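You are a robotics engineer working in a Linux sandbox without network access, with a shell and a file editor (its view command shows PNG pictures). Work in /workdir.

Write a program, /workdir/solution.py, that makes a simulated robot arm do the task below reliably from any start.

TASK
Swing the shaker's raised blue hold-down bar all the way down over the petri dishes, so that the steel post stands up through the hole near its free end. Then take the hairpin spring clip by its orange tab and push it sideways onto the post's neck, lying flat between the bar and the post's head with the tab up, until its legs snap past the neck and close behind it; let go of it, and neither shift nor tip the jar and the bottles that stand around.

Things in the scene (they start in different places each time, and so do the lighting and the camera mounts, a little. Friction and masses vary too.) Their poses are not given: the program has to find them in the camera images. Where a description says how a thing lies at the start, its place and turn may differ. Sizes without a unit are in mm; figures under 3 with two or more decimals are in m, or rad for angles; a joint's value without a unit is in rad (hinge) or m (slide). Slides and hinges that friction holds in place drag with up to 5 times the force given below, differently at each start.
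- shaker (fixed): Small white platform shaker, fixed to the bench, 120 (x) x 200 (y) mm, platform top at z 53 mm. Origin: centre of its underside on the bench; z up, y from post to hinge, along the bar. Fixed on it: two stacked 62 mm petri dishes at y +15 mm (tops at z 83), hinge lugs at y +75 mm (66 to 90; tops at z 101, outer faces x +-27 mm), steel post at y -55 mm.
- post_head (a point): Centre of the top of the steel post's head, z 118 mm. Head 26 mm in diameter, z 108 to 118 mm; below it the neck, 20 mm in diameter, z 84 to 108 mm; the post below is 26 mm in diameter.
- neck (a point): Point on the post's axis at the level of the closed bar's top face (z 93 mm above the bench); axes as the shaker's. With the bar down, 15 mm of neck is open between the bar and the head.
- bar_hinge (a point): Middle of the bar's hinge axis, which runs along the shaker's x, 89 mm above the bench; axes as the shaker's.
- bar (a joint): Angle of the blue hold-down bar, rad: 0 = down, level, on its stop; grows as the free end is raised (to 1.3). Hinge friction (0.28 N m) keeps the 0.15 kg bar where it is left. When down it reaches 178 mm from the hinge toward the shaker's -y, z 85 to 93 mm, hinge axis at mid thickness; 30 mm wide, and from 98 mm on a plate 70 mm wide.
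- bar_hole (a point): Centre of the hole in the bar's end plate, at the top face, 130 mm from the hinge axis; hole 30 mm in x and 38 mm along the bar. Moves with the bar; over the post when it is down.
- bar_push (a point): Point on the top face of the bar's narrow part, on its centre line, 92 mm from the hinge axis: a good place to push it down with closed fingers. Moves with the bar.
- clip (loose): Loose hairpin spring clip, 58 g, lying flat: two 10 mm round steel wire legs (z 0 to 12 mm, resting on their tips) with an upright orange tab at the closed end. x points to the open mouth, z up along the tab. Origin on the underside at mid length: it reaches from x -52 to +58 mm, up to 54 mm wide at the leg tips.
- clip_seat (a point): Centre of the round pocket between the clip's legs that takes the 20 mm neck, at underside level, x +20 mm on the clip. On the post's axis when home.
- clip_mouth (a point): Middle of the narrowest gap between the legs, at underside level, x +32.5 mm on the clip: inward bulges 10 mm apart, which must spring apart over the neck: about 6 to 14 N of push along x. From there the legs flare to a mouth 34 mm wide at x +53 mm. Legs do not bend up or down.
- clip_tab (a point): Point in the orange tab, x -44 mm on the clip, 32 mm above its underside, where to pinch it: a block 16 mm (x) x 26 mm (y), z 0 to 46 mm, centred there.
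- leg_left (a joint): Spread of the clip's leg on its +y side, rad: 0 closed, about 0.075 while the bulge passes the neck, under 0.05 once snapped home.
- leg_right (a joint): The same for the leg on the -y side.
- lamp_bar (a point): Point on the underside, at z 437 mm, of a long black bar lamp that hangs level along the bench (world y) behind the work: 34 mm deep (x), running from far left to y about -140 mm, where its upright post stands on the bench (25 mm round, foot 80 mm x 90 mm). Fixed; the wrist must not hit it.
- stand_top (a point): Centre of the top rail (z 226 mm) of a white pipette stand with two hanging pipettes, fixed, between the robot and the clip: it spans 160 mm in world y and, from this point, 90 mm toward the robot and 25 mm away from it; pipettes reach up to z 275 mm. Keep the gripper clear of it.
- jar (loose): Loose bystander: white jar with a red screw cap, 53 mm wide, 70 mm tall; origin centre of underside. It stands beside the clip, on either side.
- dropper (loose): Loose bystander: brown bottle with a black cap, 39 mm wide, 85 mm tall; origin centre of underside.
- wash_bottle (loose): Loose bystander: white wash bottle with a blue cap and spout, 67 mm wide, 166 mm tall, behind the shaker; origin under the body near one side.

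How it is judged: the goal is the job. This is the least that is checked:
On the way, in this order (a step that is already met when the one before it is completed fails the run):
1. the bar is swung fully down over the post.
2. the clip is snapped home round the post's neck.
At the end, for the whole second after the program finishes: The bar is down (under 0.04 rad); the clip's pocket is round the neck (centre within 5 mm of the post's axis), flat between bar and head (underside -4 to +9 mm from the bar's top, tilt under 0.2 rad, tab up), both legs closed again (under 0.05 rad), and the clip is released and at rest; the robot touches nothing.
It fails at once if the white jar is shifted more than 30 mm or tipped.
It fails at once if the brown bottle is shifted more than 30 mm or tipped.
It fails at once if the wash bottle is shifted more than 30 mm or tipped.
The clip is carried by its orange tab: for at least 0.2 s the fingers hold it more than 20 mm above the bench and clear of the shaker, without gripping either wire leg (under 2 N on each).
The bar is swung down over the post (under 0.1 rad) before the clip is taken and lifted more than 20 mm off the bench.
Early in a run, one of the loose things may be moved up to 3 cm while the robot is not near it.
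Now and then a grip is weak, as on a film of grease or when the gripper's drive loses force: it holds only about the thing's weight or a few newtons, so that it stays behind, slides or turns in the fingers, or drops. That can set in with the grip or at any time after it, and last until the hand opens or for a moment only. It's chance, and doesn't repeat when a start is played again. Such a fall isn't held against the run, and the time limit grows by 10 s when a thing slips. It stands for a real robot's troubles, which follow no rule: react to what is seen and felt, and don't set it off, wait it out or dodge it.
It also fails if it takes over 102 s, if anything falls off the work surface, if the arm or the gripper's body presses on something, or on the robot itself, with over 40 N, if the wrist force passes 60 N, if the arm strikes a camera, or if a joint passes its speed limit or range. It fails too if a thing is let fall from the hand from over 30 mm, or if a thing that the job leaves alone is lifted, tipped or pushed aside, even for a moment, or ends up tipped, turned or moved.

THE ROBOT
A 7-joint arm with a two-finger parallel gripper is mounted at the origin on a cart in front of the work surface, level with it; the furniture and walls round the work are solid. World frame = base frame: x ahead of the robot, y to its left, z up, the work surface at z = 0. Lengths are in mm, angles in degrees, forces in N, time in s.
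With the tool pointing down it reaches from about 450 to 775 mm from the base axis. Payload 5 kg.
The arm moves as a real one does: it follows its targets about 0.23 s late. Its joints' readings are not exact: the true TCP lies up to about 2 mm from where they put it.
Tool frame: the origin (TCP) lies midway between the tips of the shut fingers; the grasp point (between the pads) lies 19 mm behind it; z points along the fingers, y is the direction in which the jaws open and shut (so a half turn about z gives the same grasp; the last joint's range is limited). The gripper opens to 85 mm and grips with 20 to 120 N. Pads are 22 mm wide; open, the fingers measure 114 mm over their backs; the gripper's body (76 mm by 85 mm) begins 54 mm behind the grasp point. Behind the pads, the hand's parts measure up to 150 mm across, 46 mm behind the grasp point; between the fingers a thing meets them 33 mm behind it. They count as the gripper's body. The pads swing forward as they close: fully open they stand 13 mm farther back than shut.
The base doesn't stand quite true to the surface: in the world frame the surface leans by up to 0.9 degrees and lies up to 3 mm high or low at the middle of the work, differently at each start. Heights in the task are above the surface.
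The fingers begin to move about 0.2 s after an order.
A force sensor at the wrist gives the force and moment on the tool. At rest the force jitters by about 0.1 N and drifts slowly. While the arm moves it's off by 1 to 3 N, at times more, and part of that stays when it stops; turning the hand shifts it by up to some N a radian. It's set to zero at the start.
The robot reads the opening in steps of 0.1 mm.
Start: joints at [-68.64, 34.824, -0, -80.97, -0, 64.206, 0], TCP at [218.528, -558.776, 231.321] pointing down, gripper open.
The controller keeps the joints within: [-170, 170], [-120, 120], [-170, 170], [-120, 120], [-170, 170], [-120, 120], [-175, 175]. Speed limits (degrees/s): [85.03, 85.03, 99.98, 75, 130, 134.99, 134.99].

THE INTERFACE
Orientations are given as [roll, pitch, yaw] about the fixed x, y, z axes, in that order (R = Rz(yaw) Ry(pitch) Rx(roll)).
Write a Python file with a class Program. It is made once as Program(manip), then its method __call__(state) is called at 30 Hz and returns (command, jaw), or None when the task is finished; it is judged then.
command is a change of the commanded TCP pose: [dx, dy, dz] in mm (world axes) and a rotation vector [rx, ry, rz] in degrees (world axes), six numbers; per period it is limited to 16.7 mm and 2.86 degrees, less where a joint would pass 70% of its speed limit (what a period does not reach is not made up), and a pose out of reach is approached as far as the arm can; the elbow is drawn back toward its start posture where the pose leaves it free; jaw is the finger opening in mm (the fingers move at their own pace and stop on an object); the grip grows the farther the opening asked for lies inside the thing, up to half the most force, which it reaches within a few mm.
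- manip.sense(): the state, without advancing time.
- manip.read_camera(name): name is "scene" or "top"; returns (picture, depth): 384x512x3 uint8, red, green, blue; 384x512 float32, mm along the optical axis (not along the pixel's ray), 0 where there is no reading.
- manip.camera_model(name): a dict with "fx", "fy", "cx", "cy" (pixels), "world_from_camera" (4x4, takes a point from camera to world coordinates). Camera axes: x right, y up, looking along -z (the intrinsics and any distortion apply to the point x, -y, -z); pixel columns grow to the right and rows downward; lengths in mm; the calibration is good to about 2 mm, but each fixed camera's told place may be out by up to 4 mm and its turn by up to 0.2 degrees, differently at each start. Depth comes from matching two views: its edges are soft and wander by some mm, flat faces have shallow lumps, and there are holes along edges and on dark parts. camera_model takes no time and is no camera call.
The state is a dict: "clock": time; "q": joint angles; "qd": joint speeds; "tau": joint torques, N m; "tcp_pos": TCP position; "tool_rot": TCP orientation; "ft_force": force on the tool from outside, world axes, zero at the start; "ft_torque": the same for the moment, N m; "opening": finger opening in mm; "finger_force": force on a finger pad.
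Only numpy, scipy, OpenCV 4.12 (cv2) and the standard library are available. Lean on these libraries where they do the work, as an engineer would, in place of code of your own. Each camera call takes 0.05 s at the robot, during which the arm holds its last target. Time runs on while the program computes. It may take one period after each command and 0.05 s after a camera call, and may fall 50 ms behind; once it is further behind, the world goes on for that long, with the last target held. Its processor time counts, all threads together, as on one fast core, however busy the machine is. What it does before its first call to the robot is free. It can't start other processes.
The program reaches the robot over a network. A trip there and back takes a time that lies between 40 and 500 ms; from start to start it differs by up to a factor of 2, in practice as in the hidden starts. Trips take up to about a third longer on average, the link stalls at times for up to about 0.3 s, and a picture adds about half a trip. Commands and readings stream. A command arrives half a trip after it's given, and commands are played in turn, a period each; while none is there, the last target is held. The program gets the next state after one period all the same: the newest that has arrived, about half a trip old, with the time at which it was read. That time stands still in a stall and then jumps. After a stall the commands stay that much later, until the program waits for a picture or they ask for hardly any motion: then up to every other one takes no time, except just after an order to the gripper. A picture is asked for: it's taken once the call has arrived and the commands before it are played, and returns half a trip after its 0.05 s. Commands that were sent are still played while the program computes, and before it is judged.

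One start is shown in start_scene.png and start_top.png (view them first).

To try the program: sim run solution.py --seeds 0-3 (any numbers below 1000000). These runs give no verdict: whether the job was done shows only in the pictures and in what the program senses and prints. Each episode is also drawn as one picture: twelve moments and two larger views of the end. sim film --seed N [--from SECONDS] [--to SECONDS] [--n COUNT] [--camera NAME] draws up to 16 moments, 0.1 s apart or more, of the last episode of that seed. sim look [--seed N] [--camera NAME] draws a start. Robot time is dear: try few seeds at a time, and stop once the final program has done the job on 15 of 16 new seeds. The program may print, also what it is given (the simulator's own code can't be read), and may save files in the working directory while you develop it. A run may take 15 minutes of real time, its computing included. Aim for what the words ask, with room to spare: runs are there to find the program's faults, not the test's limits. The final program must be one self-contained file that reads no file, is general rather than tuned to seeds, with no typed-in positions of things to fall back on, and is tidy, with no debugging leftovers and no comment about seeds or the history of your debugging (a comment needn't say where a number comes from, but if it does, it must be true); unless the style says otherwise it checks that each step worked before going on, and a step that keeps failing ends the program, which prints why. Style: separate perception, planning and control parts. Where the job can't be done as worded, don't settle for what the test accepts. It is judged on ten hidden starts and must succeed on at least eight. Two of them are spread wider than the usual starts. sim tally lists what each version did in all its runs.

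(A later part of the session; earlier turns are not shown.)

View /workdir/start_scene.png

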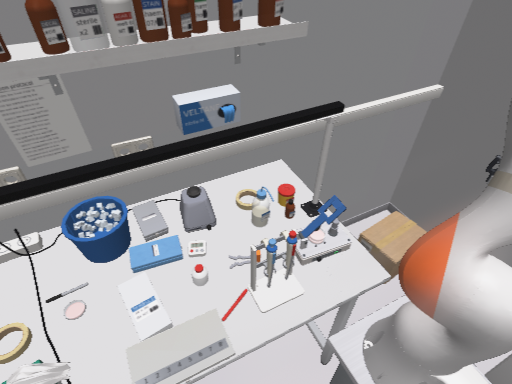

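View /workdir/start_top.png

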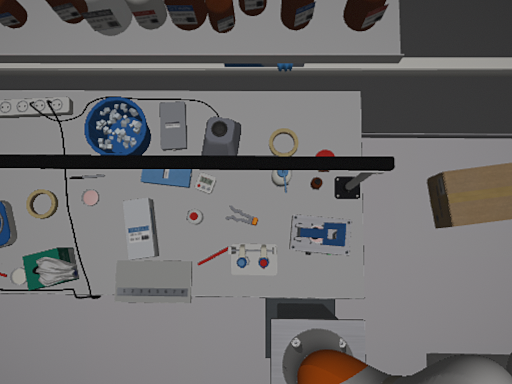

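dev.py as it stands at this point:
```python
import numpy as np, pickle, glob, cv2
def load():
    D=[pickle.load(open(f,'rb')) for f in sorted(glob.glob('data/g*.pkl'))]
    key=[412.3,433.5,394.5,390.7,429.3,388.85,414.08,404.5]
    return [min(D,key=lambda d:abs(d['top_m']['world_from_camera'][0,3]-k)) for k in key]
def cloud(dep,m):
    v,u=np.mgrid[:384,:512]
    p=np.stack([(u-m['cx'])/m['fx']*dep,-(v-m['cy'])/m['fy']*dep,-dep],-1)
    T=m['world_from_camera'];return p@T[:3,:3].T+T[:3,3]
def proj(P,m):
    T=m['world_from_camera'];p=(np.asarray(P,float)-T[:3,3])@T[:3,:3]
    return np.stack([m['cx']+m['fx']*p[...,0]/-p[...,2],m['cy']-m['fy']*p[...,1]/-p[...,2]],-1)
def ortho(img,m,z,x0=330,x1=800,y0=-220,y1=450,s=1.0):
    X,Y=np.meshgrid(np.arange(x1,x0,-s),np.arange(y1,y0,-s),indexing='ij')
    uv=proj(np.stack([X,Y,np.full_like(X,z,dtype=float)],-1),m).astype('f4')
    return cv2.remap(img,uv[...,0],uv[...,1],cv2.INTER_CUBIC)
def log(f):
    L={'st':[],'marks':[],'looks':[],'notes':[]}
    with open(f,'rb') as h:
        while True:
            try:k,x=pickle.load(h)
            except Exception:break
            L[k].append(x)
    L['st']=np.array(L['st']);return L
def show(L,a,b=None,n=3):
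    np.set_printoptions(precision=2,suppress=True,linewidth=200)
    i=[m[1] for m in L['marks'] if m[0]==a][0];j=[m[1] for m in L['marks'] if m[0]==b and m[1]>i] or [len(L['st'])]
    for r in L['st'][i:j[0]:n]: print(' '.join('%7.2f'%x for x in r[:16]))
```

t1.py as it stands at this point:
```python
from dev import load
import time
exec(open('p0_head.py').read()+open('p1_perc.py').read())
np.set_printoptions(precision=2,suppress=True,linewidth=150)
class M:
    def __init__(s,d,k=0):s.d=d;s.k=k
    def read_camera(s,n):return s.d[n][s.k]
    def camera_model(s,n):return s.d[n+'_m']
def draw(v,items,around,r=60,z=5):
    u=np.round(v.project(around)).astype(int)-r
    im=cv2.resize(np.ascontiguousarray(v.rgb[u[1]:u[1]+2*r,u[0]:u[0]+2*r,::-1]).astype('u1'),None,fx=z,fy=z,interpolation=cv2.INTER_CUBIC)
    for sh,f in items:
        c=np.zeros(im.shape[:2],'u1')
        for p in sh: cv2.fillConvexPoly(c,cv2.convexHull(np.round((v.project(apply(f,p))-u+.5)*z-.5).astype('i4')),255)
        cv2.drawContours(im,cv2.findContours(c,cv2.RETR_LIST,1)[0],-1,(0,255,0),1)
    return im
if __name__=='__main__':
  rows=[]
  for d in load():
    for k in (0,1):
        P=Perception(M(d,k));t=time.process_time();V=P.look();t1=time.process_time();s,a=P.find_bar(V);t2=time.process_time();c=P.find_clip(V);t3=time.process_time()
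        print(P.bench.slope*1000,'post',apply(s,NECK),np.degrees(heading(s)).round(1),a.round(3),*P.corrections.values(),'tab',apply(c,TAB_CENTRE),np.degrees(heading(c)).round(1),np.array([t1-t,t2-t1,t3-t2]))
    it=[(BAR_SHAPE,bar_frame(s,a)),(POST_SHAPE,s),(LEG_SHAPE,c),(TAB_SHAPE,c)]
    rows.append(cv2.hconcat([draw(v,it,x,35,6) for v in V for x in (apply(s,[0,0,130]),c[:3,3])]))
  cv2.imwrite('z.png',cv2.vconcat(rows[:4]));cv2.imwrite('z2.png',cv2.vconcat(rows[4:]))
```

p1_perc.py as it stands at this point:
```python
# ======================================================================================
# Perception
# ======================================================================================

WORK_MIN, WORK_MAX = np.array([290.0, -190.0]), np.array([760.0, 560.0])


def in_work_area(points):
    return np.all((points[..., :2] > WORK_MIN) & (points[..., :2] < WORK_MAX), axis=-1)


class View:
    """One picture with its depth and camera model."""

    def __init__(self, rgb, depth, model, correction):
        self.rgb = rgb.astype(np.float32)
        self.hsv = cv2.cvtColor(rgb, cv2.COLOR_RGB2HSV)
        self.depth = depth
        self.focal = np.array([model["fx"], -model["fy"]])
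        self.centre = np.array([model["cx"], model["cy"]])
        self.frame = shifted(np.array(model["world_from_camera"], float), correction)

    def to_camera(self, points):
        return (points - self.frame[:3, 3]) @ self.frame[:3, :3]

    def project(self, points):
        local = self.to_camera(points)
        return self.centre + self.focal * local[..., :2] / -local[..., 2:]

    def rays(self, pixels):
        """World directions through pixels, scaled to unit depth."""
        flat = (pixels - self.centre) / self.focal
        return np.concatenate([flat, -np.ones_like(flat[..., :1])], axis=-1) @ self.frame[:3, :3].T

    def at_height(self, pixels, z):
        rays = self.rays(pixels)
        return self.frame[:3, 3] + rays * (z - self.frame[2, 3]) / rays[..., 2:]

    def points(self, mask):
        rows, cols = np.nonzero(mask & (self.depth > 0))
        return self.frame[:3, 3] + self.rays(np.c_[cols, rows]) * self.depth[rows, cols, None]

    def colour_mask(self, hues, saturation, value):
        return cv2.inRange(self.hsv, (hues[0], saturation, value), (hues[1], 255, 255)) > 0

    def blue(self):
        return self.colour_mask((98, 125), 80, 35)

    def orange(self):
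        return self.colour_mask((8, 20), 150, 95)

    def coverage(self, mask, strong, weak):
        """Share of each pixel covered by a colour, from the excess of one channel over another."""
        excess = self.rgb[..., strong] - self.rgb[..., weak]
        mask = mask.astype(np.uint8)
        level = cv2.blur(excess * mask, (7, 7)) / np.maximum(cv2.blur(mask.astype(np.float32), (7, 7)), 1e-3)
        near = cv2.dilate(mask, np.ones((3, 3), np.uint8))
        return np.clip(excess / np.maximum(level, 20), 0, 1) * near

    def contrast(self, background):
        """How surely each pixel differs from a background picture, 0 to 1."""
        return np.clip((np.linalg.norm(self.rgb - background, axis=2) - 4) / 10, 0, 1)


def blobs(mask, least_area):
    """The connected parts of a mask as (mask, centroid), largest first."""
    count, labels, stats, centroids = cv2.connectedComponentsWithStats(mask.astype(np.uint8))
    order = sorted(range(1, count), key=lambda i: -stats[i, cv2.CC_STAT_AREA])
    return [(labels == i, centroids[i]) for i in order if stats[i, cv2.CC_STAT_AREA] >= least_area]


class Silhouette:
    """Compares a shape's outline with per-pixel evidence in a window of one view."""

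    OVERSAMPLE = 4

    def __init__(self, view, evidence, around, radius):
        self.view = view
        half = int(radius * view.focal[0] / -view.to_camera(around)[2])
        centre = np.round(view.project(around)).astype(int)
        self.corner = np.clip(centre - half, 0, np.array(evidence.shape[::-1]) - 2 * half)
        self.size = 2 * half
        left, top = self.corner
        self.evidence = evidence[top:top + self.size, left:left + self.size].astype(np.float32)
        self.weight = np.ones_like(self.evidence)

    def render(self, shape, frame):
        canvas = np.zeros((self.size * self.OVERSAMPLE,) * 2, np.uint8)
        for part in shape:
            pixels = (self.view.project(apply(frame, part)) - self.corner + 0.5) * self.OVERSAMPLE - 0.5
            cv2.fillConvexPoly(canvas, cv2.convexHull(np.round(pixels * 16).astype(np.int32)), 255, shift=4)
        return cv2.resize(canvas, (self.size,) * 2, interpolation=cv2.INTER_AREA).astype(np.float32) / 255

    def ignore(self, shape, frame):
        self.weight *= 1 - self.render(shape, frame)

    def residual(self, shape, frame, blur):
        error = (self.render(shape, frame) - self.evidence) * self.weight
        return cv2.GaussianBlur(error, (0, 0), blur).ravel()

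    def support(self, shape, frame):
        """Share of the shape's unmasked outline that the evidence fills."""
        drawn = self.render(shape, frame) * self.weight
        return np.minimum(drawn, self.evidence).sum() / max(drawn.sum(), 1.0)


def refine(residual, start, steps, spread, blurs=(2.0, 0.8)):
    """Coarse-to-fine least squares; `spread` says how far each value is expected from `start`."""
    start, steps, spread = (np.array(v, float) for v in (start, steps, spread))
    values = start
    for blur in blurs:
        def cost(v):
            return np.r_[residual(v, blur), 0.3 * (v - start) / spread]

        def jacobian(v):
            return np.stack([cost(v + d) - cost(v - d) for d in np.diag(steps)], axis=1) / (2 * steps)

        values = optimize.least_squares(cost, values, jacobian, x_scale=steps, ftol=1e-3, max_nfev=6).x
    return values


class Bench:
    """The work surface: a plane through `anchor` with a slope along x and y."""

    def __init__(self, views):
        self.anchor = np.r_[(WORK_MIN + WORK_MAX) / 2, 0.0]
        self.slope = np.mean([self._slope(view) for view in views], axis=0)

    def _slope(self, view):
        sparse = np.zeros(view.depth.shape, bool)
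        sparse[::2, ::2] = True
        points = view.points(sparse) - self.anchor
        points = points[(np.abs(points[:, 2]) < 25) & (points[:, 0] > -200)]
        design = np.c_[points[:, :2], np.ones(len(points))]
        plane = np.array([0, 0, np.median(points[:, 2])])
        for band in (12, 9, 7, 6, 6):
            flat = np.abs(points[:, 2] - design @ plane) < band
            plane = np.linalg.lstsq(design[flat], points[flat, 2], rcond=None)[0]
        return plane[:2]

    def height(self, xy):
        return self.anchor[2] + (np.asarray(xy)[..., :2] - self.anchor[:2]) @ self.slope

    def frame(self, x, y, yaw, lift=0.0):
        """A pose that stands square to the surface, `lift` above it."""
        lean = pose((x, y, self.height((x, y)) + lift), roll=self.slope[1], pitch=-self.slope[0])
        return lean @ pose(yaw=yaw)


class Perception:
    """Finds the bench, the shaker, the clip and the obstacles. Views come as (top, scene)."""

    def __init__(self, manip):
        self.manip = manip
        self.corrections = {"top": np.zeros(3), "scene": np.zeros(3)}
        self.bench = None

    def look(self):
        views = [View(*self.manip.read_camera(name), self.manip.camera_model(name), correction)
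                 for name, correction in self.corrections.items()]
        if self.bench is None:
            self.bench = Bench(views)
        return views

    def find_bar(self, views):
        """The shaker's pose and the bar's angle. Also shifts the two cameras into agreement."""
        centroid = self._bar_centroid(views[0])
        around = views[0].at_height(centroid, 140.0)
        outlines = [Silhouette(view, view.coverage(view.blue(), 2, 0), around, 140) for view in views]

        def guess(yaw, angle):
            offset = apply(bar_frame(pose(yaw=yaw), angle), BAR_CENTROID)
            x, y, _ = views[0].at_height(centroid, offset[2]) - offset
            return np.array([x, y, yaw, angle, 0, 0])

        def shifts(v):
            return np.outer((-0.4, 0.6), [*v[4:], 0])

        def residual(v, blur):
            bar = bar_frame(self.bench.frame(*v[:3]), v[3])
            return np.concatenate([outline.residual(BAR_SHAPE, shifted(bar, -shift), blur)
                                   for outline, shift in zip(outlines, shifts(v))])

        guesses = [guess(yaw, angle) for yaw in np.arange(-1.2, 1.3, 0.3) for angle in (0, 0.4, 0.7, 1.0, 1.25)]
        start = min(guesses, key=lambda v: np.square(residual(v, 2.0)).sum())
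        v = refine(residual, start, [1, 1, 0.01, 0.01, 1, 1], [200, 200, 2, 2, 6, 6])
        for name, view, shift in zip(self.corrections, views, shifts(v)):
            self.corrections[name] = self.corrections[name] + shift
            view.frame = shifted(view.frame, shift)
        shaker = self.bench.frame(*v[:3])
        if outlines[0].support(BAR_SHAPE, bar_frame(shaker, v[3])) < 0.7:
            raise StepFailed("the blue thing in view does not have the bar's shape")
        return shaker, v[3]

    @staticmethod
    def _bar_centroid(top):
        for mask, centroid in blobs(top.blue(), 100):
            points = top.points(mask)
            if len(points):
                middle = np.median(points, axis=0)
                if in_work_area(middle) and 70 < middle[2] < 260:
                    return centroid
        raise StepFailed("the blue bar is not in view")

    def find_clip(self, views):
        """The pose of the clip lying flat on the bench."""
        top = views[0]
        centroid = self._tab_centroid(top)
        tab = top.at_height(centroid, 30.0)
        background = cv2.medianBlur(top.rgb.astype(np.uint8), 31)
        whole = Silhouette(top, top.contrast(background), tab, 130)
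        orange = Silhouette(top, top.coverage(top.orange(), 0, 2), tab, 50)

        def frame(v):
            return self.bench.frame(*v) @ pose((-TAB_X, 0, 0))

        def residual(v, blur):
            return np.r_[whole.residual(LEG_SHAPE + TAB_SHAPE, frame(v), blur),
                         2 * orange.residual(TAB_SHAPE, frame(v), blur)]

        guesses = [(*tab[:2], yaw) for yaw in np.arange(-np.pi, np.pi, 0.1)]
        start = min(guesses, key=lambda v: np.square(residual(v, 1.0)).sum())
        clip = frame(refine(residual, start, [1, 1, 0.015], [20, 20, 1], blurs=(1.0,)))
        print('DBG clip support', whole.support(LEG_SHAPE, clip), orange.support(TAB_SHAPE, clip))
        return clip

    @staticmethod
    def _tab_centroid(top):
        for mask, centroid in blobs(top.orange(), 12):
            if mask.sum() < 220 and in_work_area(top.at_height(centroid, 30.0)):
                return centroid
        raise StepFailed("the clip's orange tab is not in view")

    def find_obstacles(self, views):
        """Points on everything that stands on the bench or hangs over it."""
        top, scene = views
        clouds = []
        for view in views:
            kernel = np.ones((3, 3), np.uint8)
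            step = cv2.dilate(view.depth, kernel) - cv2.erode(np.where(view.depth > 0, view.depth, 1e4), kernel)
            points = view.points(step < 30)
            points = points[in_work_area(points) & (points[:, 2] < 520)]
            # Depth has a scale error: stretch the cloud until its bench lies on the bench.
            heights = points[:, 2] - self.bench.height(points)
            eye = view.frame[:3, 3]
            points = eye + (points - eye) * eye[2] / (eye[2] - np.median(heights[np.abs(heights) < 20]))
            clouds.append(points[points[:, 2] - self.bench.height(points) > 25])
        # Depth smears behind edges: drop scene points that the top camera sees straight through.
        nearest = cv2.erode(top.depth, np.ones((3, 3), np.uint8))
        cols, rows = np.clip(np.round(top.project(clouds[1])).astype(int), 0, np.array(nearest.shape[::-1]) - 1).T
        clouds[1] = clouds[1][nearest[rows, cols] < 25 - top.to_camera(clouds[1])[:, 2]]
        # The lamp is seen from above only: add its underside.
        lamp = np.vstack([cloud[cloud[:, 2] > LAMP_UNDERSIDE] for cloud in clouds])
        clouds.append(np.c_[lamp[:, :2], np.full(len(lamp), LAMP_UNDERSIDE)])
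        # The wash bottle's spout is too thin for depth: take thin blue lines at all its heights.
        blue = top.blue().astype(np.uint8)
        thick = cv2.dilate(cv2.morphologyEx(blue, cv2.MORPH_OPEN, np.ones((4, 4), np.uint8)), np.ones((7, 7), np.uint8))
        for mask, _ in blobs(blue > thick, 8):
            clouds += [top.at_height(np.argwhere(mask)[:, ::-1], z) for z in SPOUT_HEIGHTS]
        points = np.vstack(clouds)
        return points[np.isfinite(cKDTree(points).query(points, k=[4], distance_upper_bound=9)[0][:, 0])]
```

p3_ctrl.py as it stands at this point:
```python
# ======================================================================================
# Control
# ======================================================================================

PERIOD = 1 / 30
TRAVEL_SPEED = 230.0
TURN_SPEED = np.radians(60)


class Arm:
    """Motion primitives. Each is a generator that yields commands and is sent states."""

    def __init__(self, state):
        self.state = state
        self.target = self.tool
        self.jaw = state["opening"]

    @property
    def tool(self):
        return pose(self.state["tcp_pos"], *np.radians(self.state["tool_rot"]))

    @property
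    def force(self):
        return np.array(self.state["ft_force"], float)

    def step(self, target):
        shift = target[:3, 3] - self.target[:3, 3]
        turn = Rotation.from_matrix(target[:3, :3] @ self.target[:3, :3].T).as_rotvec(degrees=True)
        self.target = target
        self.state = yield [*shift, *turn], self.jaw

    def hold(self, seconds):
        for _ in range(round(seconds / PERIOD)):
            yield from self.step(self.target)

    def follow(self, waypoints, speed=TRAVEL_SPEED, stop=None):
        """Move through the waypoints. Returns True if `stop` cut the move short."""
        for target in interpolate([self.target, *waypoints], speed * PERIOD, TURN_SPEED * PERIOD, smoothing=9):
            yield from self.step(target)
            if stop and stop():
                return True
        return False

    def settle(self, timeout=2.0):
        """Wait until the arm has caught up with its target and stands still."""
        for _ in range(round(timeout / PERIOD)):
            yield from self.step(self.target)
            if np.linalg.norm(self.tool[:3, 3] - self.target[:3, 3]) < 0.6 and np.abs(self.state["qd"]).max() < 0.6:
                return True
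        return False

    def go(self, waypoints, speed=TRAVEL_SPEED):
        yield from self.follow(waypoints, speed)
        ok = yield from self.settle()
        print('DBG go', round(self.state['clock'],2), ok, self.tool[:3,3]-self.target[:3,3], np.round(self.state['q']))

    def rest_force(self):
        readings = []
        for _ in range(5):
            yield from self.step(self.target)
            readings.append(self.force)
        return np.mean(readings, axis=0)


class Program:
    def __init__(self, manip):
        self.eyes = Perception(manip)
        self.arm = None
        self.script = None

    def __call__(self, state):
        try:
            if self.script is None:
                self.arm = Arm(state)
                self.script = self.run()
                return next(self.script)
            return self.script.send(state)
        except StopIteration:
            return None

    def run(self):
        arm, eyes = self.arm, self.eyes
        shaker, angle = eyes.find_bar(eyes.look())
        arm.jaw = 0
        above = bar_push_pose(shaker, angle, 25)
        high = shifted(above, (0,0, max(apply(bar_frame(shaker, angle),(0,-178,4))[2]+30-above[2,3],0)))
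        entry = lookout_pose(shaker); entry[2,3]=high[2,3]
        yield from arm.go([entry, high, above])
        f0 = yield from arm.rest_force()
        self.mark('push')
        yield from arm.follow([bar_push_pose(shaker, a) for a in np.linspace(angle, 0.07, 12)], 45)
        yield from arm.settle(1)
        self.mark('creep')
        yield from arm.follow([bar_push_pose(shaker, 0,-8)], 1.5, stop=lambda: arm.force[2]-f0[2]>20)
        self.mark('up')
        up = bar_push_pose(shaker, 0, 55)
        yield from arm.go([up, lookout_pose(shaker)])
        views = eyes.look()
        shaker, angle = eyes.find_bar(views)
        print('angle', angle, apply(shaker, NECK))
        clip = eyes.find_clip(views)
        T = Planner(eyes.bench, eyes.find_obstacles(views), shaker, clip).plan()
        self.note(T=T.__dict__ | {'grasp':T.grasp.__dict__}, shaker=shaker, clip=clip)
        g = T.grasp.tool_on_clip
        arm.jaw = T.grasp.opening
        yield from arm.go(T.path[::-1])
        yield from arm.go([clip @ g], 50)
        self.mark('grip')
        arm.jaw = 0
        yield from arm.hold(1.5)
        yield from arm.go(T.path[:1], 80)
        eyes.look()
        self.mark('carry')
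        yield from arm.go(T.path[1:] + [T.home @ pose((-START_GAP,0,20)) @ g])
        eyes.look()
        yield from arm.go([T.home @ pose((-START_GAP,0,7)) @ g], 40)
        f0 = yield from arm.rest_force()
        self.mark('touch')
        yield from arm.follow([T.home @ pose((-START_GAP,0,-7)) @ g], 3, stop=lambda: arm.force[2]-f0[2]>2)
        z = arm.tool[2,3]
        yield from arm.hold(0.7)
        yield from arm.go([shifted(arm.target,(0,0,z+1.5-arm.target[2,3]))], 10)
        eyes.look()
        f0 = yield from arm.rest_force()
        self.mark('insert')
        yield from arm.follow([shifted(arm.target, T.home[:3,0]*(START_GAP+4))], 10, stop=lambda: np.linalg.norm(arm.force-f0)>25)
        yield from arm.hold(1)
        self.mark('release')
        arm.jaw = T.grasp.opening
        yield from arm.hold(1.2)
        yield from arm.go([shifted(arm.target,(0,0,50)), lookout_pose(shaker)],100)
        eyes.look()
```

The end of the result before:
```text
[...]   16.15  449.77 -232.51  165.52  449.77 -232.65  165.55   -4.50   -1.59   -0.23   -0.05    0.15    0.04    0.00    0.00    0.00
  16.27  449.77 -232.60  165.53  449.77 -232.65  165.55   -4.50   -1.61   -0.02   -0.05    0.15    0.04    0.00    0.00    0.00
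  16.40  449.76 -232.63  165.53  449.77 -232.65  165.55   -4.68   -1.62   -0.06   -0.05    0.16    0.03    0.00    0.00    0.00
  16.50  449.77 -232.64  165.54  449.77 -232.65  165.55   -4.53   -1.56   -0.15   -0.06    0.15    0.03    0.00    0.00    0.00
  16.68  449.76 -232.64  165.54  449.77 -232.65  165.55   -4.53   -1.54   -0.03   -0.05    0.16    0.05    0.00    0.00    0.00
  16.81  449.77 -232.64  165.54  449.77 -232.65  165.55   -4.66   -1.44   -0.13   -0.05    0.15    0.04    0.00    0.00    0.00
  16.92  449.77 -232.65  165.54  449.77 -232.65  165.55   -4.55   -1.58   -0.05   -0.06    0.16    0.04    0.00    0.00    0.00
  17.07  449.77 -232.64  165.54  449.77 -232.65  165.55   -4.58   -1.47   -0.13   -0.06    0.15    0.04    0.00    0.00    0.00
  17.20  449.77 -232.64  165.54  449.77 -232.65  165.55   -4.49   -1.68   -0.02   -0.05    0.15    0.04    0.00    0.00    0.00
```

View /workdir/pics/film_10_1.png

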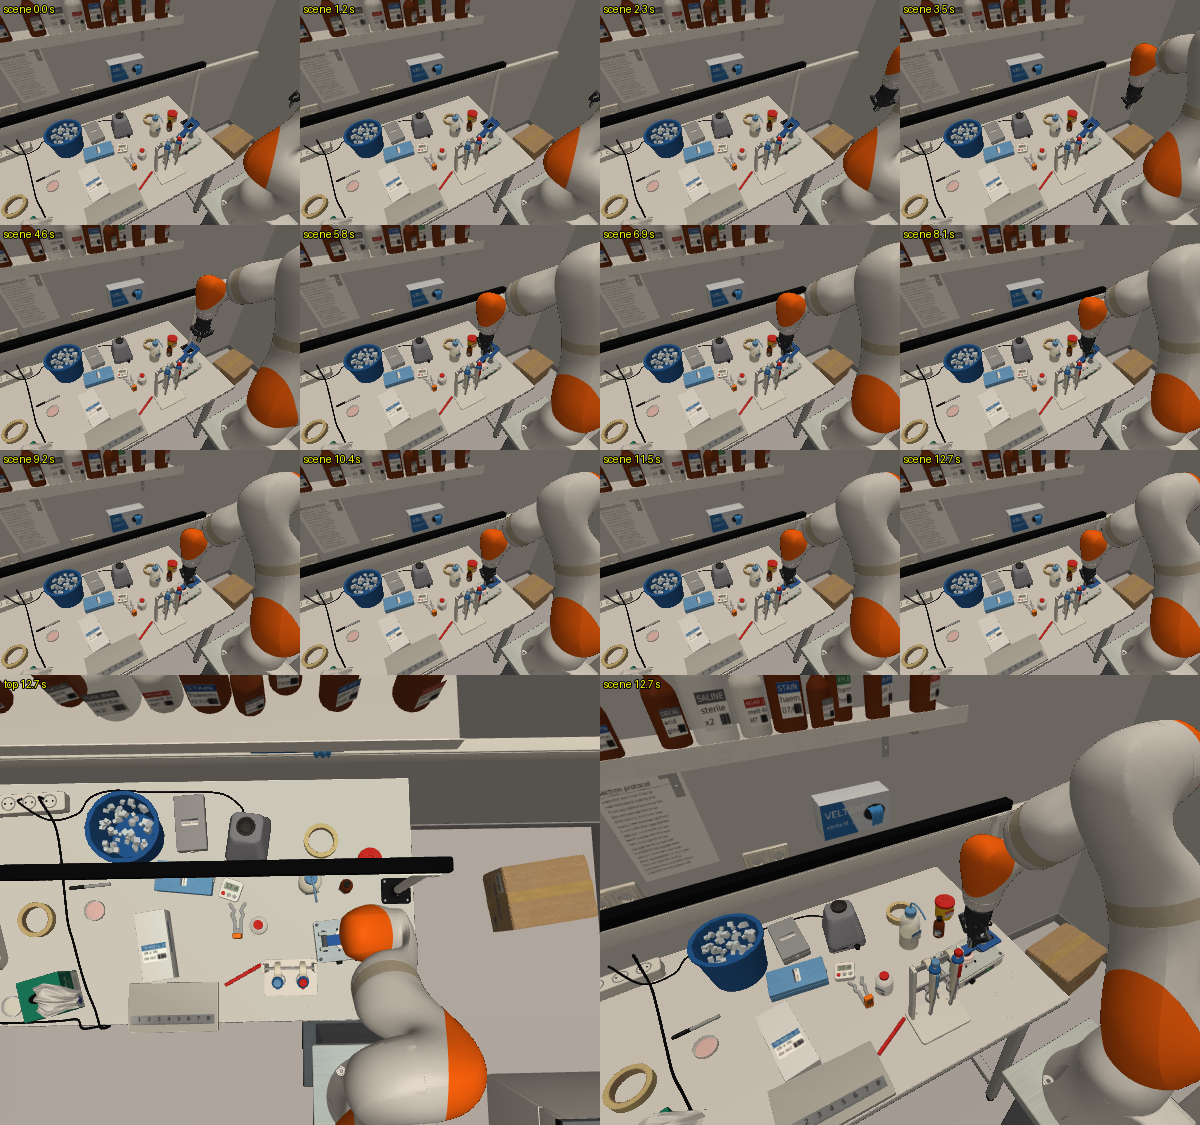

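```bash
cd /workdir; python3 - <<'E'
s=open('p1_perc.py').read()
s=s.replace("def find_obstacles(self, views):","def find_obstacles(self, views, tool):")
s=s.replace("""        points = np.vstack(clouds)
""","""        points = np.vstack(clouds)
        on_hand = apply(np.linalg.inv(tool), points)
        points = points[(np.hypot(on_hand[:, 0], on_hand[:, 1]) > 130) | (on_hand[:, 2] > 25)]
""")
open('p1_perc.py','w').write(s)
s=open('p3_ctrl.py').read()
s=s.replace("""        for _ in range(round(timeout / PERIOD)):
            yield from self.step(self.target)
            if np.linalg.norm(self.tool[:3, 3] - self.target[:3, 3]) < 0.6 and np.abs(self.state["qd"]).max() < 0.6:
                return True""","""        for _ in range(round(timeout / PERIOD)):
            yield from self.step(self.target)
            if np.abs(wrist_centre(self.tool) - wrist_centre(self.target)).max() < 1.0 and np.abs(self.tool - self.target).max() < 0.4:
                return True""")
s=s.replace('''    def rest_force''','''    def creep(self, direction, distance, lead, stop):
        """Feel along a direction, the target never more than `lead` ahead of the last reading."""
        start, origin, travel = self.target, self.tool[:3, 3], 0.0
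        for _ in range(round((3 + 1.5 * distance / lead) / PERIOD)):
            reached = (self.tool[:3, 3] - origin) @ direction
            if stop():
                return True
            if reached > distance - 0.2:
                break
            travel = min(travel + 2.5 * lead * PERIOD, reached + lead, distance)
            yield from self.step(shifted(start, travel * direction))
        return False

    def rest_force''')
a=s.index("        yield from arm.follow([bar_push_pose(shaker, a)");b=s.index("        self.mark('up')")
s=s[:a]+"""        yield from arm.go([bar_push_pose(shaker, a) for a in np.linspace(angle, 0.075, 12)], 45)
        self.mark('creep')
        f1 = yield from arm.rest_force()
        yield from arm.creep(np.array([0,0,-1.]), 15, 0.8, lambda: arm.force[2]-f1[2]>8)
        dz = arm.tool[2,3]-bar_push_pose(shaker,0)[2,3]
        print('dz',dz, f1-f0)
        eyes.bench.anchor[2] += dz
"""+s[b:]
s=s.replace("eyes.find_obstacles(views)","eyes.find_obstacles(views, arm.tool)")
s=s.replace("yield from arm.follow([T.home @ pose((-START_GAP,0,-7)) @ g], 3, stop=lambda: arm.force[2]-f0[2]>2)","yield from arm.creep(np.array([0,0,-1.]), 15, 1.5, lambda: arm.force[2]-f0[2]>2)")
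s=s.replace("yield from arm.follow([shifted(arm.target, T.home[:3,0]*(START_GAP+4))], 10, stop=lambda: np.linalg.norm(arm.force-f0)>25)","yield from arm.creep(T.home[:3,0], START_GAP+4, 5, lambda: np.linalg.norm(arm.force-f0)>22)")
open('p3_ctrl.py','w').write(s)
E
cat p0_head.py p1_perc.py p2_plan.py p3_ctrl.py p9_log.py > trial.py; sim run trial.py --seeds 0-2; python3 -c "
from dev import *
L=log(sorted(glob.glob('data/r_*_4123*'))[-1]);show(L,'grip','carry',5);show(L,'touch',None,4)" | head -130
```

```text
seed 0: ran (55.92 s, 0.24 s of it while the program computed)
  peaks (forces smoothed over 0.04 s; joint_speed as a share of its limit): {'wrist_N': 31.48, 'joint_speed': 0.57}
  printed:
    /workdir/data/r_1799221360_4123.pkl
    DBG go 5.92 True [-0.   -0.01  0.32] [   5.   26.   -0. -104.   -3.   51.  115.]
    DBG go 9.33 True [0.24 0.17 0.38] [  -3.   32.    0. -111.    1.   37.  105.]
    dz 2.9769291473720187 [1.47 2.37 2.87]
    DBG go 16.05 True [ 0.02  0.32 -0.04] [ -39.   30.   15. -102.  -10.   50.  -19.]
    angle -0.05422202424369088 [451.7  -65.11  93.5 ]
    DBG clip support 0.916116 0.69349706
    DBG go 21.73 True [0.01 0.   0.31] [  20.   39.   -2. -106.    4.   36.   88.]
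    DBG go 23.66 True [-0.01 -0.    0.38] [  19.   43.   -1. -106.    3.   31.   89.]
    DBG go 26.7 True [-0.    0.   -0.39] [  18.   39.   -0. -106.    1.   35.   90.]
    DBG go 32.05 True [0.1  0.33 0.4 ] [ -26.   27.    3. -111.   -1.   42.   -6.]
    DBG go 34.35 True [-0.02  0.01  0.35] [ -26.   29.    3. -112.   -1.   40.   -6.]
    DBG go 39.44 True [-0.01  0.   -0.36] [ -25.   29.    1. -112.   -0.   39.   -7.]
    DBG go 53.33 True [-0.03  0.37 -0.01] [ -29.   29.    2. -101.   -1.   50.  -26.]
seed 1: ran (58.13 s, 0.33 s of it while the program computed)
  peaks (forces smoothed over 0.04 s; joint_speed as a share of its limit): {'wrist_N': 40.62, 'joint_speed': 0.58}
  printed:
    /workdir/data/r_1799221360_4335.pkl
    DBG go 5.88 True [ 0.   -0.04  0.38] [   6.   25.    3. -108.   -1.   48.   95.]
    DBG go 10.04 False [ 0.17 -0.44  0.19] [   4.   32.    1. -110.   -0.   38.   90.]
    dz 0.894964374871563 [-0.51 -7.4  10.01]
    DBG go 18.47 True [ 0.01  0.32 -0.04] [ -30.   28.   12. -103.   -7.   49.  -14.]
    angle 0.019668715780482612 [465.68  -3.69  94.23]
    DBG clip support 0.99722356 0.6723287
    DBG go 25.47 True [ 0.04 -0.01  0.37] [ 43.  49.  -8. -84.   9.  48. 122.]
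    DBG go 27.33 True [-0.01 -0.01  0.37] [ 41.  53.  -3. -84.   5.  44. 124.]
    DBG go 30.48 True [-0.01 -0.   -0.39] [ 39.  49.  -1. -84.   2.  47. 126.]
    DBG go 37.12 True [0.   0.31 0.37] [ -17.   31.    4. -104.   -3.   45.  -19.]
    DBG go 39.65 True [ 0.2  -0.13  0.37] [ -16.   33.    2. -104.   -2.   44.  -19.]
    DBG go 42.33 True [ 0.14  0.06 -0.34] [ -15.   33.    1. -104.   -1.   44.  -20.]
    DBG go 55.62 True [0.02 0.4  0.02] [ -19.   28.   -2. -103.    1.   49.  -22.]
seed 2: ran (81.34 s, 0.31 s of it while the program computed)
  peaks (forces smoothed over 0.04 s; joint_speed as a share of its limit): {'wrist_N': 42.75, 'joint_speed': 0.56}
  printed:
    /workdir/data/r_1799221361_3945.pkl
    DBG go 6.32 True [-0.   -0.02  0.32] [   2.   23.    2. -110.   -0.   47.  109.]
    DBG go 10.72 False [ 0.15 -0.57  0.2 ] [  -3.   30.    1. -114.    1.   35.  103.]
    dz -0.48797684809944997 [-1.96 -9.94 11.15]
    DBG go 21.63 True [ 0.01  0.25 -0.04] [ -39.   28.   15. -105.   -9.   48.  -19.]
    angle -0.04855176405978738 [436.06 -59.33  89.24]
    DBG clip support 0.98048306 0.68512374
    DBG go 29.64 True [-0.1  -0.02  0.32] [ 41.  50.  -9. -82.  10.  48. 153.]
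    DBG go 31.73 True [-0.01 -0.01  0.38] [ 38.  54.  -4. -82.   5.  44. 156.]
    DBG go 35.15 True [-0.01  0.   -0.28] [ 36.  50.  -1. -82.   2.  47. 159.]
    DBG go 42.83 True [0.08 0.25 0.32] [ -28.   27.    5. -114.   -2.   40.   -7.]
    DBG go 45.69 True [-0.02  0.01  0.35] [ -27.   28.    4. -114.   -2.   38.   -7.]
    DBG go 51.32 True [-0.01  0.   -0.37] [ -25.   29.    2. -114.   -1.   37.   -9.]
    DBG go 78.37 True [-0.05  0.37 -0.01] [ -29.   28.    2. -104.   -1.   48.  -27.]
seed 0 drawn, picture: /workdir/pics/film_14_0.png
seed 1 drawn, picture: /workdir/pics/film_14_1.png
seed 2 drawn, picture: /workdir/pics/film_14_2.png
3 run
  23.66  468.78  158.45   24.16  468.79  158.46   23.79    0.09   -0.19   -0.14   -0.01   -0.01   -0.00   44.00    0.00    0.00
  23.81  468.79  158.46   23.90  468.79  158.46   23.79    0.15   -0.14   -0.06   -0.01   -0.01    0.00   44.00    0.00    0.00
  23.98  468.79  158.46   23.82  468.79  158.46   23.79    0.10   -0.20   -0.15   -0.01   -0.01   -0.00   44.00    0.00    0.00
  24.06  468.79  158.46   23.80  468.79  158.46   23.79    0.16   -0.18   -0.18   -0.01   -0.00   -0.00   44.00    0.00    0.00
  24.34  468.79  158.46   23.79  468.79  158.46   23.79    0.22   -0.31   -0.10   -0.02   -0.02   -0.00   42.64    0.00    0.00
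  24.50  468.79  158.46   23.79  468.79  158.46   23.79    0.20   -0.24   -0.19   -0.02   -0.01   -0.01   19.49    0.00    0.00
  24.63  468.90  158.49   23.93  468.79  158.46   23.79   -0.69   -0.45    7.17   -0.08    0.15    0.00   14.93   58.69    0.00
  24.82  468.90  158.49   23.93  468.79  158.46   23.79   -0.63   -0.41    7.24   -0.07    0.15    0.00   14.93   58.69    0.00
  24.99  468.90  158.49   23.93  468.79  158.46   23.79   -0.75   -0.49    7.28   -0.08    0.15    0.00   14.93   58.69    0.00
  25.14  468.90  158.49   23.93  468.79  158.46   23.79   -0.67   -0.51    7.25   -0.07    0.15    0.00   14.93   58.68    0.00
  25.29  468.90  158.49   23.93  468.79  158.43   28.23   -0.63   -0.43    7.29   -0.07    0.15    0.01   14.93   58.68    0.00
  25.49  468.89  158.49   23.93  468.80  158.36   39.79   -0.59   -0.32    7.06   -0.07    0.15    0.00   14.93   58.68    0.00
  25.67  468.80  158.46   24.13  468.81  158.28   53.12    0.10   -0.05   -0.84   -0.02    0.01   -0.01   14.93   58.42    0.00
  25.77  468.73  158.43   25.77  468.82  158.23   62.01   -0.00    0.23   -0.61   -0.02    0.01    0.00   14.93   58.42    0.00
  26.00  468.79  158.37   36.51  468.82  158.22   63.78   -0.11    0.10   -0.56   -0.01    0.00    0.00   14.93   58.43    0.00
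  26.15  468.87  158.35   47.05  468.82  158.22   63.78    0.40   -0.45   -0.81   -0.02    0.02   -0.01   14.93   58.43    0.00
  26.32  468.91  158.30   56.94  468.82  158.22   63.78    0.06   -0.21   -0.38   -0.02    0.01    0.00   14.93   58.43    0.00
  26.51  468.86  158.26   62.08  468.82  158.22   63.78    0.11    0.02   -0.32   -0.02    0.01   -0.00   14.93   58.43    0.00
  26.67  468.82  158.23   63.29  468.82  158.22   63.78    0.09    0.01   -0.80   -0.02    0.01   -0.00   14.93   58.43    0.00
  34.56  418.61 -178.65  120.43  418.63 -178.65  120.25   -3.62   -0.92   -0.59   -0.07    0.12    0.03   14.93   58.44    0.00
  34.67  418.61 -178.63  120.39  418.63 -178.65  119.75   -3.52   -0.90   -0.33   -0.05    0.12    0.03   14.93   58.44    0.00
  34.83  418.62 -178.63  120.37  418.63 -178.65  119.25   -3.45   -0.93   -0.33   -0.06    0.12    0.03   14.93   58.44    0.00
  34.98  418.61 -178.64  120.36  418.63 -178.65  118.80   -3.46   -1.02   -0.44   -0.06    0.12    0.03   14.93   58.44    0.00
  35.12  418.60 -178.68  120.21  418.63 -178.65  118.65   -3.33   -1.05   -0.48   -0.06    0.12    0.02   14.93   58.44    0.00
  35.25  418.61 -178.64  119.86  418.63 -178.65  118.30   -3.67   -1.05   -0.28   -0.06    0.12    0.03   14.93   58.44    0.00
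  35.37  418.61 -178.64  119.47  418.63 -178.65  117.92   -3.50   -0.96   -0.33   -0.07    0.13    0.02   14.93   58.44    0.00
  35.51  418.61 -178.64  119.04  418.63 -178.65  117.48   -3.63   -1.13   -0.54   -0.07    0.12    0.02   14.93   58.44    0.00
  35.64  418.61 -178.64  118.71  418.63 -178.65  117.17   -3.47   -1.10   -0.51   -0.07    0.13    0.02   14.93   58.44    0.00
  35.77  418.61 -178.64  118.35  418.63 -178.65  116.79   -3.59   -1.02   -0.65   -0.07    0.13    0.03   14.93   58.44    0.00
  35.88  418.61 -178.64  118.07  418.63 -178.65  116.51   -3.98   -1.16   -0.57   -0.07    0.13    0.03   14.93   58.44    0.00
  36.04  418.61 -178.64  117.61  418.63 -178.65  116.05   -3.77   -1.01   -0.14   -0.07    0.13    0.03   14.93   58.44    0.00
  36.17  418.61 -178.64  117.26  418.63 -178.65  115.71   -3.60   -1.00   -0.20   -0.05    0.12    0.02   14.93   58.44    0.00
  36.28  418.61 -178.64  116.95  418.63 -178.65  115.40   -3.64   -0.96   -0.45   -0.06    0.12    0.03   14.93   58.44    0.00
  36.42  418.61 -178.64  116.61  418.63 -178.65  115.05   -3.86   -0.77   -0.44   -0.06    0.12    0.03   14.93   58.44    0.00
  36.55  418.61 -178.64  116.22  418.63 -178.65  114.66   -3.58   -0.85   -0.41   -0.06    0.12    0.03   14.93   58.44    0.00
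  36.71  418.61 -178.64  115.78  418.63 -178.65  114.23   -3.92   -0.83   -0.51   -0.05    0.14    0.03   14.93   58.44    0.00
  36.83  418.61 -178.64  115.48  418.63 -178.65  113.93   -3.68   -0.79   -0.37   -0.05    0.13    0.03   14.93   58.44    0.00
  36.96  418.61 -178.64  115.14  418.63 -178.65  113.58   -3.59   -0.73   -0.27   -0.06    0.13    0.03   14.93   58.44    0.00
  37.11  418.61 -178.64  114.73  418.63 -178.65  113.22   -3.68   -1.03   -0.51   -0.06    0.12    0.03   14.93   58.44    0.00
  37.23  418.61 -178.64  114.37  418.63 -178.65  112.82   -3.64   -0.98   -0.38   -0.06    0.12    0.03   14.93   58.44    0.00
  37.36  418.61 -178.64  114.05  418.63 -178.65  112.49   -3.49   -1.09   -0.36   -0.07    0.13    0.03   14.93   58.44    0.00
  37.49  418.61 -178.64  113.72  418.63 -178.65  112.16   -3.67   -1.34    0.02   -0.03    0.13    0.03   14.93   58.50    0.00
  37.62  418.63 -178.66  113.40  418.63 -178.65  111.84   -3.75   -1.61    1.50    0.03    0.13    0.04   14.93   58.71    0.00
  37.73  418.66 -178.68  113.12  418.63 -178.65  111.84   -4.00   -1.94    3.08    0.10    0.14    0.05   14.93   58.92    0.00
  37.90  418.70 -178.72  112.66  418.63 -178.65  111.84   -4.42   -2.31    5.72    0.23    0.13    0.05   14.93   59.28    0.00
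  38.02  418.73 -178.74  112.40  418.63 -178.65  111.84   -4.57   -2.31    6.78    0.28    0.12    0.07   14.93   59.50    0.00
  38.17  418.75 -178.76  112.16  418.63 -178.65  111.84   -4.56   -2.89    7.81    0.32    0.12    0.07   14.93   59.71    0.00
  38.25  418.75 -178.77  112.10  418.63 -178.65  111.84   -4.61   -2.99    8.07    0.32    0.14    0.07   14.93   59.77    0.00
  38.43  418.77 -178.77  112.04  418.63 -178.65  111.95   -4.35   -2.88    8.51    0.38    0.11    0.07   14.93   59.83    0.00
  38.58  418.76 -178.78  112.02  418.63 -178.65  112.62   -4.42   -2.95    8.47    0.35    0.12    0.07   14.93   59.84    0.00
  38.67  418.76 -178.78  112.02  418.63 -178.65  113.78   -4.49   -2.90    8.44    0.36    0.14    0.07   14.93   59.84    0.00
  38.85  418.75 -178.77  112.04  418.63 -178.65  114.54   -4.44   -2.90    8.03    0.36    0.13    0.07   14.93   59.78    0.00
  38.98  418.74 -178.75  112.23  418.63 -178.65  114.72   -4.22   -2.09    6.86    0.38    0.11    0.07   14.93   59.67    0.00
  39.08  418.72 -178.68  112.65  418.63 -178.65  114.72   -3.77   -0.66    4.63    0.45    0.04    0.05   14.93   59.26    0.00
  39.24  418.67 -178.63  113.52  418.63 -178.65  114.72   -3.77   -0.49    0.43    0.08    0.09    0.02   14.93   58.61    0.00
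  39.34  418.62 -178.64  114.02  418.63 -178.65  114.72   -3.71   -0.63   -0.53   -0.05    0.13    0.03   14.93   58.45    0.00
  40.48  418.61 -178.64  114.71  418.63 -178.65  114.72   -3.71   -0.71   -0.42   -0.05    0.13    0.03   14.93   58.45    0.00
  40.62  418.61 -178.64  114.71  418.86 -177.85  114.73   -3.64   -0.54   -0.59   -0.05    0.13    0.03   14.93   58.45    0.00
  40.70  418.61 -178.64  114.71  419.33 -176.25  114.75   -3.62   -0.66   -0.53   -0.06    0.12    0.03   14.93   58.45    0.00
  40.88  418.61 -178.64  114.71  419.79 -174.65  114.76   -3.65   -0.54   -0.44   -0.04    0.12    0.03   14.93   58.45    0.00
  41.00  418.65 -178.53  114.71  420.06 -173.73  114.77   -3.76   -0.73   -0.56   -0.05    0.13    0.03   14.93   58.45    0.00
  41.12  418.86 -177.82  114.72  420.27 -173.02  114.78   -3.78   -0.65   -0.56   -0.06    0.13    0.03   14.93   58.45    0.00
  41.28  419.24 -176.47  114.73  420.66 -171.68  114.79   -3.38   -0.93   -0.74   -0.07    0.12    0.02   14.93   58.45    0.00
  41.42  419.62 -175.17  114.74  421.04 -170.38  114.80   -3.35   -0.81   -0.87   -0.06    0.12    0.03   14.93   58.45    0.00
  41.56  419.96 -174.04  114.75  421.37 -169.25  114.82   -3.74   -0.64   -0.55   -0.05    0.13    0.03   14.93   58.45    0.00
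  41.67  420.16 -173.36  114.76  421.57 -168.57  114.82   -3.66   -0.77   -0.86   -0.05    0.13    0.03   14.93   58.45    0.00
  41.80  420.45 -172.35  114.77  421.87 -167.56  114.83   -3.78   -0.97   -0.48   -0.06    0.13    0.02   14.93   58.45    0.00
  41.96  420.87 -170.93  114.79  422.24 -166.28  114.84   -3.64   -1.17   -0.57   -0.06    0.12    0.02   14.93   58.45    0.00
  42.08  421.16 -169.92  114.80  422.58 -165.12  114.86   -3.43   -0.98   -0.84   -0.06    0.12    0.02   14.93   58.45    0.00
  42.23  421.44 -168.97  114.80  422.86 -164.18  114.87   -3.32   -0.90   -0.84   -0.07    0.12    0.03   14.93   58.45    0.00
  42.30  421.59 -168.44  114.81  423.01 -163.65  114.87   -3.51   -1.26   -0.83   -0.07    0.13    0.03   14.93   58.45    0.00
  42.50  422.09 -166.72  114.83  423.47 -162.08  114.89   -3.75   -1.24   -0.55   -0.06    0.11    0.03   14.93   58.45    0.00
  42.61  422.37 -165.80  114.84  423.78 -161.01  114.90   -3.68   -1.01   -0.34   -0.06    0.12    0.02   14.93   58.45    0.00
  42.72  422.60 -164.99  114.85  424.02 -160.20  114.90   -3.46   -0.94   -0.67   -0.06    0.13    0.02   14.93   58.45    0.00
  42.88  422.95 -163.80  114.86  424.35 -159.06  114.92   -3.45   -0.81   -0.44   -0.06    0.13    0.03   14.93   58.45    0.00
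  43.01  423.31 -162.55  114.87  424.73 -157.76  114.93   -3.75   -0.81   -0.63   -0.06    0.13    0.03   14.93   58.45    0.00
  43.13  423.63 -161.47  114.88  425.05 -156.68  114.94   -3.70   -0.95   -0.53   -0.06    0.12    0.03   14.93   58.45    0.00
  43.29  423.95 -160.38  114.89  425.37 -155.58  114.95   -3.68   -1.07   -0.41   -0.06    0.13    0.03   14.93   58.45    0.00
  43.42  424.25 -159.35  114.90  425.67 -154.56  114.96   -3.78   -0.80   -0.79   -0.05    0.13    0.03   14.93   58.45    0.00
  43.53  424.56 -158.29  114.91  425.98 -153.50  114.97   -3.87   -0.83   -0.53   -0.06    0.13    0.03   14.93   58.45    0.00
  43.69  424.95 -156.96  114.92  426.37 -152.16  114.98   -3.77   -0.88   -0.43   -0.06    0.14    0.03   14.93   58.45    0.00
  43.83  425.26 -155.90  114.94  426.68 -151.11  115.00   -3.64   -0.87   -0.57   -0.06    0.13    0.03   14.93   58.45    0.00
  43.88  425.38 -155.49  114.94  426.80 -150.70  115.00   -3.58   -1.13   -0.67   -0.07    0.13    0.03   14.93   58.45    0.00
  44.09  425.90 -153.71  114.96  427.15 -149.50  115.01   -3.64   -1.10   -0.81   -0.07    0.13    0.02   14.93   58.45    0.00
  44.22  426.18 -152.73  114.97  427.61 -147.94  115.03   -3.48   -0.94   -0.89   -0.06    0.13    0.03   14.93   58.45    0.00
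  44.33  426.41 -151.97  114.98  427.83 -147.17  115.03   -4.13   -1.00   -0.91   -0.06    0.13    0.03   14.93   58.45    0.00
  44.48  426.67 -151.08  114.98  428.09 -146.30  115.04   -3.82   -0.78   -0.77   -0.07    0.14    0.02   14.93   58.45    0.00
  44.62  427.03 -149.85  115.00  428.41 -145.20  115.05   -3.60   -1.56   -0.48   -0.12    0.10   -0.00   14.93   58.45    0.00
  44.72  427.36 -149.05  115.03  428.69 -144.23  115.06   -2.95   -2.04   -0.72   -0.32   -0.03   -0.06   14.93   58.46    0.00
  44.89  427.79 -147.77  115.06  429.07 -142.94  115.08   -2.64   -2.64   -0.47   -0.44   -0.10   -0.11   14.93   58.47    0.00
  45.02  428.01 -146.88  115.06  429.33 -142.05  115.09   -3.45   -3.71   -0.66   -0.69    0.11   -0.04   14.93   58.49    0.00
  45.17  428.33 -145.74  115.07  429.66 -140.92  115.10   -3.91   -4.91   -0.85   -0.90    0.17   -0.05   14.93   58.50    0.00
  45.26  428.58 -144.92  115.08  429.90 -140.10  115.10   -4.07   -5.46   -0.73   -1.09    0.22   -0.04   14.93   58.52    0.00
  45.43  428.99 -143.53  115.09  430.24 -138.94  115.12   -4.55   -6.58   -0.87   -1.30    0.28   -0.04   14.93   58.53    0.00
  45.55  429.26 -142.60  115.10  430.58 -137.78  115.13   -4.23   -5.64   -0.88   -1.08    0.22   -0.04   14.93   58.55    0.00
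  45.69  429.59 -141.47  115.11  430.71 -137.31  115.13   -4.03   -4.41   -0.59   -0.84    0.14   -0.04   14.93   58.61    0.00
  45.82  429.83 -140.63  115.12  431.15 -135.81  115.15   -3.93   -4.41   -0.39   -0.86    0.15   -0.04   14.93   58.64    0.00
  45.95  430.08 -139.82  115.13  431.39 -135.00  115.16   -3.59   -4.04   -0.92   -0.80    0.12   -0.05   14.93   58.51    0.00
  46.09  430.36 -138.84  115.14  431.60 -134.27  115.16   -3.39   -3.34   -0.50   -0.60    0.05   -0.05   14.93   58.58    0.00
  46.20  430.58 -138.12  115.14  431.89 -133.30  115.17   -3.48   -3.92   -0.62   -0.70    0.09   -0.05   14.93   58.58    0.00
  46.33  430.92 -136.94  115.15  432.23 -132.12  115.18   -3.40   -3.05   -0.89   -0.56    0.04   -0.05   14.93   58.58    0.00
  46.48  431.26 -135.78  115.16  432.57 -130.96  115.20   -2.96   -1.67   -1.07   -0.24   -0.07   -0.04   14.93   58.61    0.00
  46.63  431.61 -134.58  115.18  432.92 -129.76  115.21   -2.52   -1.38   -0.45   -0.15   -0.10   -0.05   14.93   58.63    0.00
  46.75  431.88 -133.69  115.19  433.18 -128.87  115.22   -2.70   -1.20   -0.63   -0.13   -0.12   -0.05   14.93   58.61    0.00
  46.89  432.24 -132.46  115.20  433.44 -127.98  115.22   -2.36   -0.48   -0.43    0.00   -0.16   -0.06   14.93   58.63    0.00
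  46.99  432.50 -131.57  115.21  433.80 -126.75  115.24   -2.24    0.07   -0.87    0.14   -0.19   -0.06   14.93   58.64    0.00
  47.12  432.83 -130.43  115.22  434.14 -125.60  115.25   -2.33    0.72   -0.56    0.25   -0.24   -0.06   14.93   58.65    0.00
  47.24  433.10 -129.52  115.23  434.40 -124.70  115.26   -2.08    0.81   -0.73    0.31   -0.25   -0.06   14.93   58.65    0.00
  47.42  433.55 -127.97  115.24  434.77 -123.43  115.27   -1.97    0.65   -0.45    0.31   -0.26   -0.06   14.93   58.65    0.00
  47.56  433.89 -126.83  115.26  434.90 -122.98  115.27   -2.06    0.19   -0.88    0.20   -0.24   -0.06   14.93   58.63    0.00
  47.70  434.25 -125.69  115.27  434.90 -122.98  115.27   -1.94   -0.67   -0.50    0.02   -0.32   -0.09   14.93   58.61    0.00
  47.78  434.46 -125.13  115.29  434.90 -122.98  115.27   -1.85   -0.89   -0.73   -0.03   -0.30   -0.09   14.93   58.60    0.00
  47.95  434.80 -123.95  115.30  434.90 -122.98  115.27   -2.10   -3.06   -0.52   -0.59   -0.18   -0.10   14.93   58.71    0.00
  48.08  434.97 -123.50  115.32  434.90 -122.98  115.27   -2.02   -3.59   -0.69   -0.70   -0.22   -0.12   14.93   58.72    0.00
  48.22  435.05 -123.29  115.33  434.90 -122.98  115.27   -2.00   -3.80   -0.61   -0.73   -0.24   -0.13   14.93   58.72    0.00
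  48.36  435.07 -123.23  115.33  434.90 -122.98  115.27   -2.21   -4.21   -0.49   -0.80   -0.21   -0.12   14.93   58.72    0.00
  48.48  435.08 -123.20  115.33  434.90 -122.98  115.27   -2.11   -3.99   -0.63   -0.77   -0.22   -0.12   14.93   58.72    0.00
  48.59  435.08 -123.20  115.33  434.90 -122.98  115.27   -2.17   -4.14   -0.51   -0.78   -0.20   -0.12   14.93   58.72    0.00
  48.75  435.08 -123.20  115.33  434.90 -122.98  115.27   -2.18   -4.03   -0.53   -0.78   -0.21   -0.11   14.93   58.72    0.00
  48.89  435.07 -123.20  115.33  434.90 -122.98  115.27   -2.18   -4.16   -0.59   -0.79   -0.20   -0.13   14.93   58.72    0.00
  49.02  435.07 -123.20  115.33  434.90 -122.98  115.27   -2.14   -4.04   -0.59   -0.79   -0.20   -0.12   14.93   58.73    0.00
  49.13  435.07 -123.20  115.33  434.90 -122.98  115.27   -2.22   -4.14   -0.41   -0.78   -0.20   -0.12   14.93   58.72    0.00
  49.29  435.07 -123.20  115.33  434.90 -122.98  115.27   -2.24   -4.10   -0.51   -0.78   -0.20   -0.12   14.93   58.72    0.00
  49.43  435.07 -123.20  115.33  434.90 -122.98  115.27   -2.31   -4.18   -0.55   -0.79   -0.20   -0.13   14.93   58.72   44.00
  49.55  435.07 -123.20  115.32  434.90 -122.98  115.27   -2.23   -4.11   -0.58   -0.78   -0.20   -0.12   14.93   58.73   44.00
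  49.69  435.07 -123.19  115.33  434.90 -122.98  115.27   -2.19   -4.17   -0.54   -0.79   -0.20   -0.12   14.93   58.73   44.00
  49.77  435.07 -123.20  115.33  434.90 -122.98  115.27   -2.18   -4.07   -0.56   -0.78   -0.19   -0.12   14.93   58.73   44.00
  49.96  434.90 -122.99  115.28  434.90 -122.98  115.27   -3.60   -1.10    0.07   -0.06    0.12    0.03   31.92    0.00   44.00
  50.09  434.90 -122.98  115.28  434.90 -122.98  115.27   -3.55   -1.17   -0.05   -0.05    0.12    0.02   44.00    0.00   44.00
  50.22  434.90 -122.98  115.28  434.90 -122.98  115.27   -3.69   -1.17   -0.03   -0.06    0.12    0.03   44.00    0.00   44.00
```

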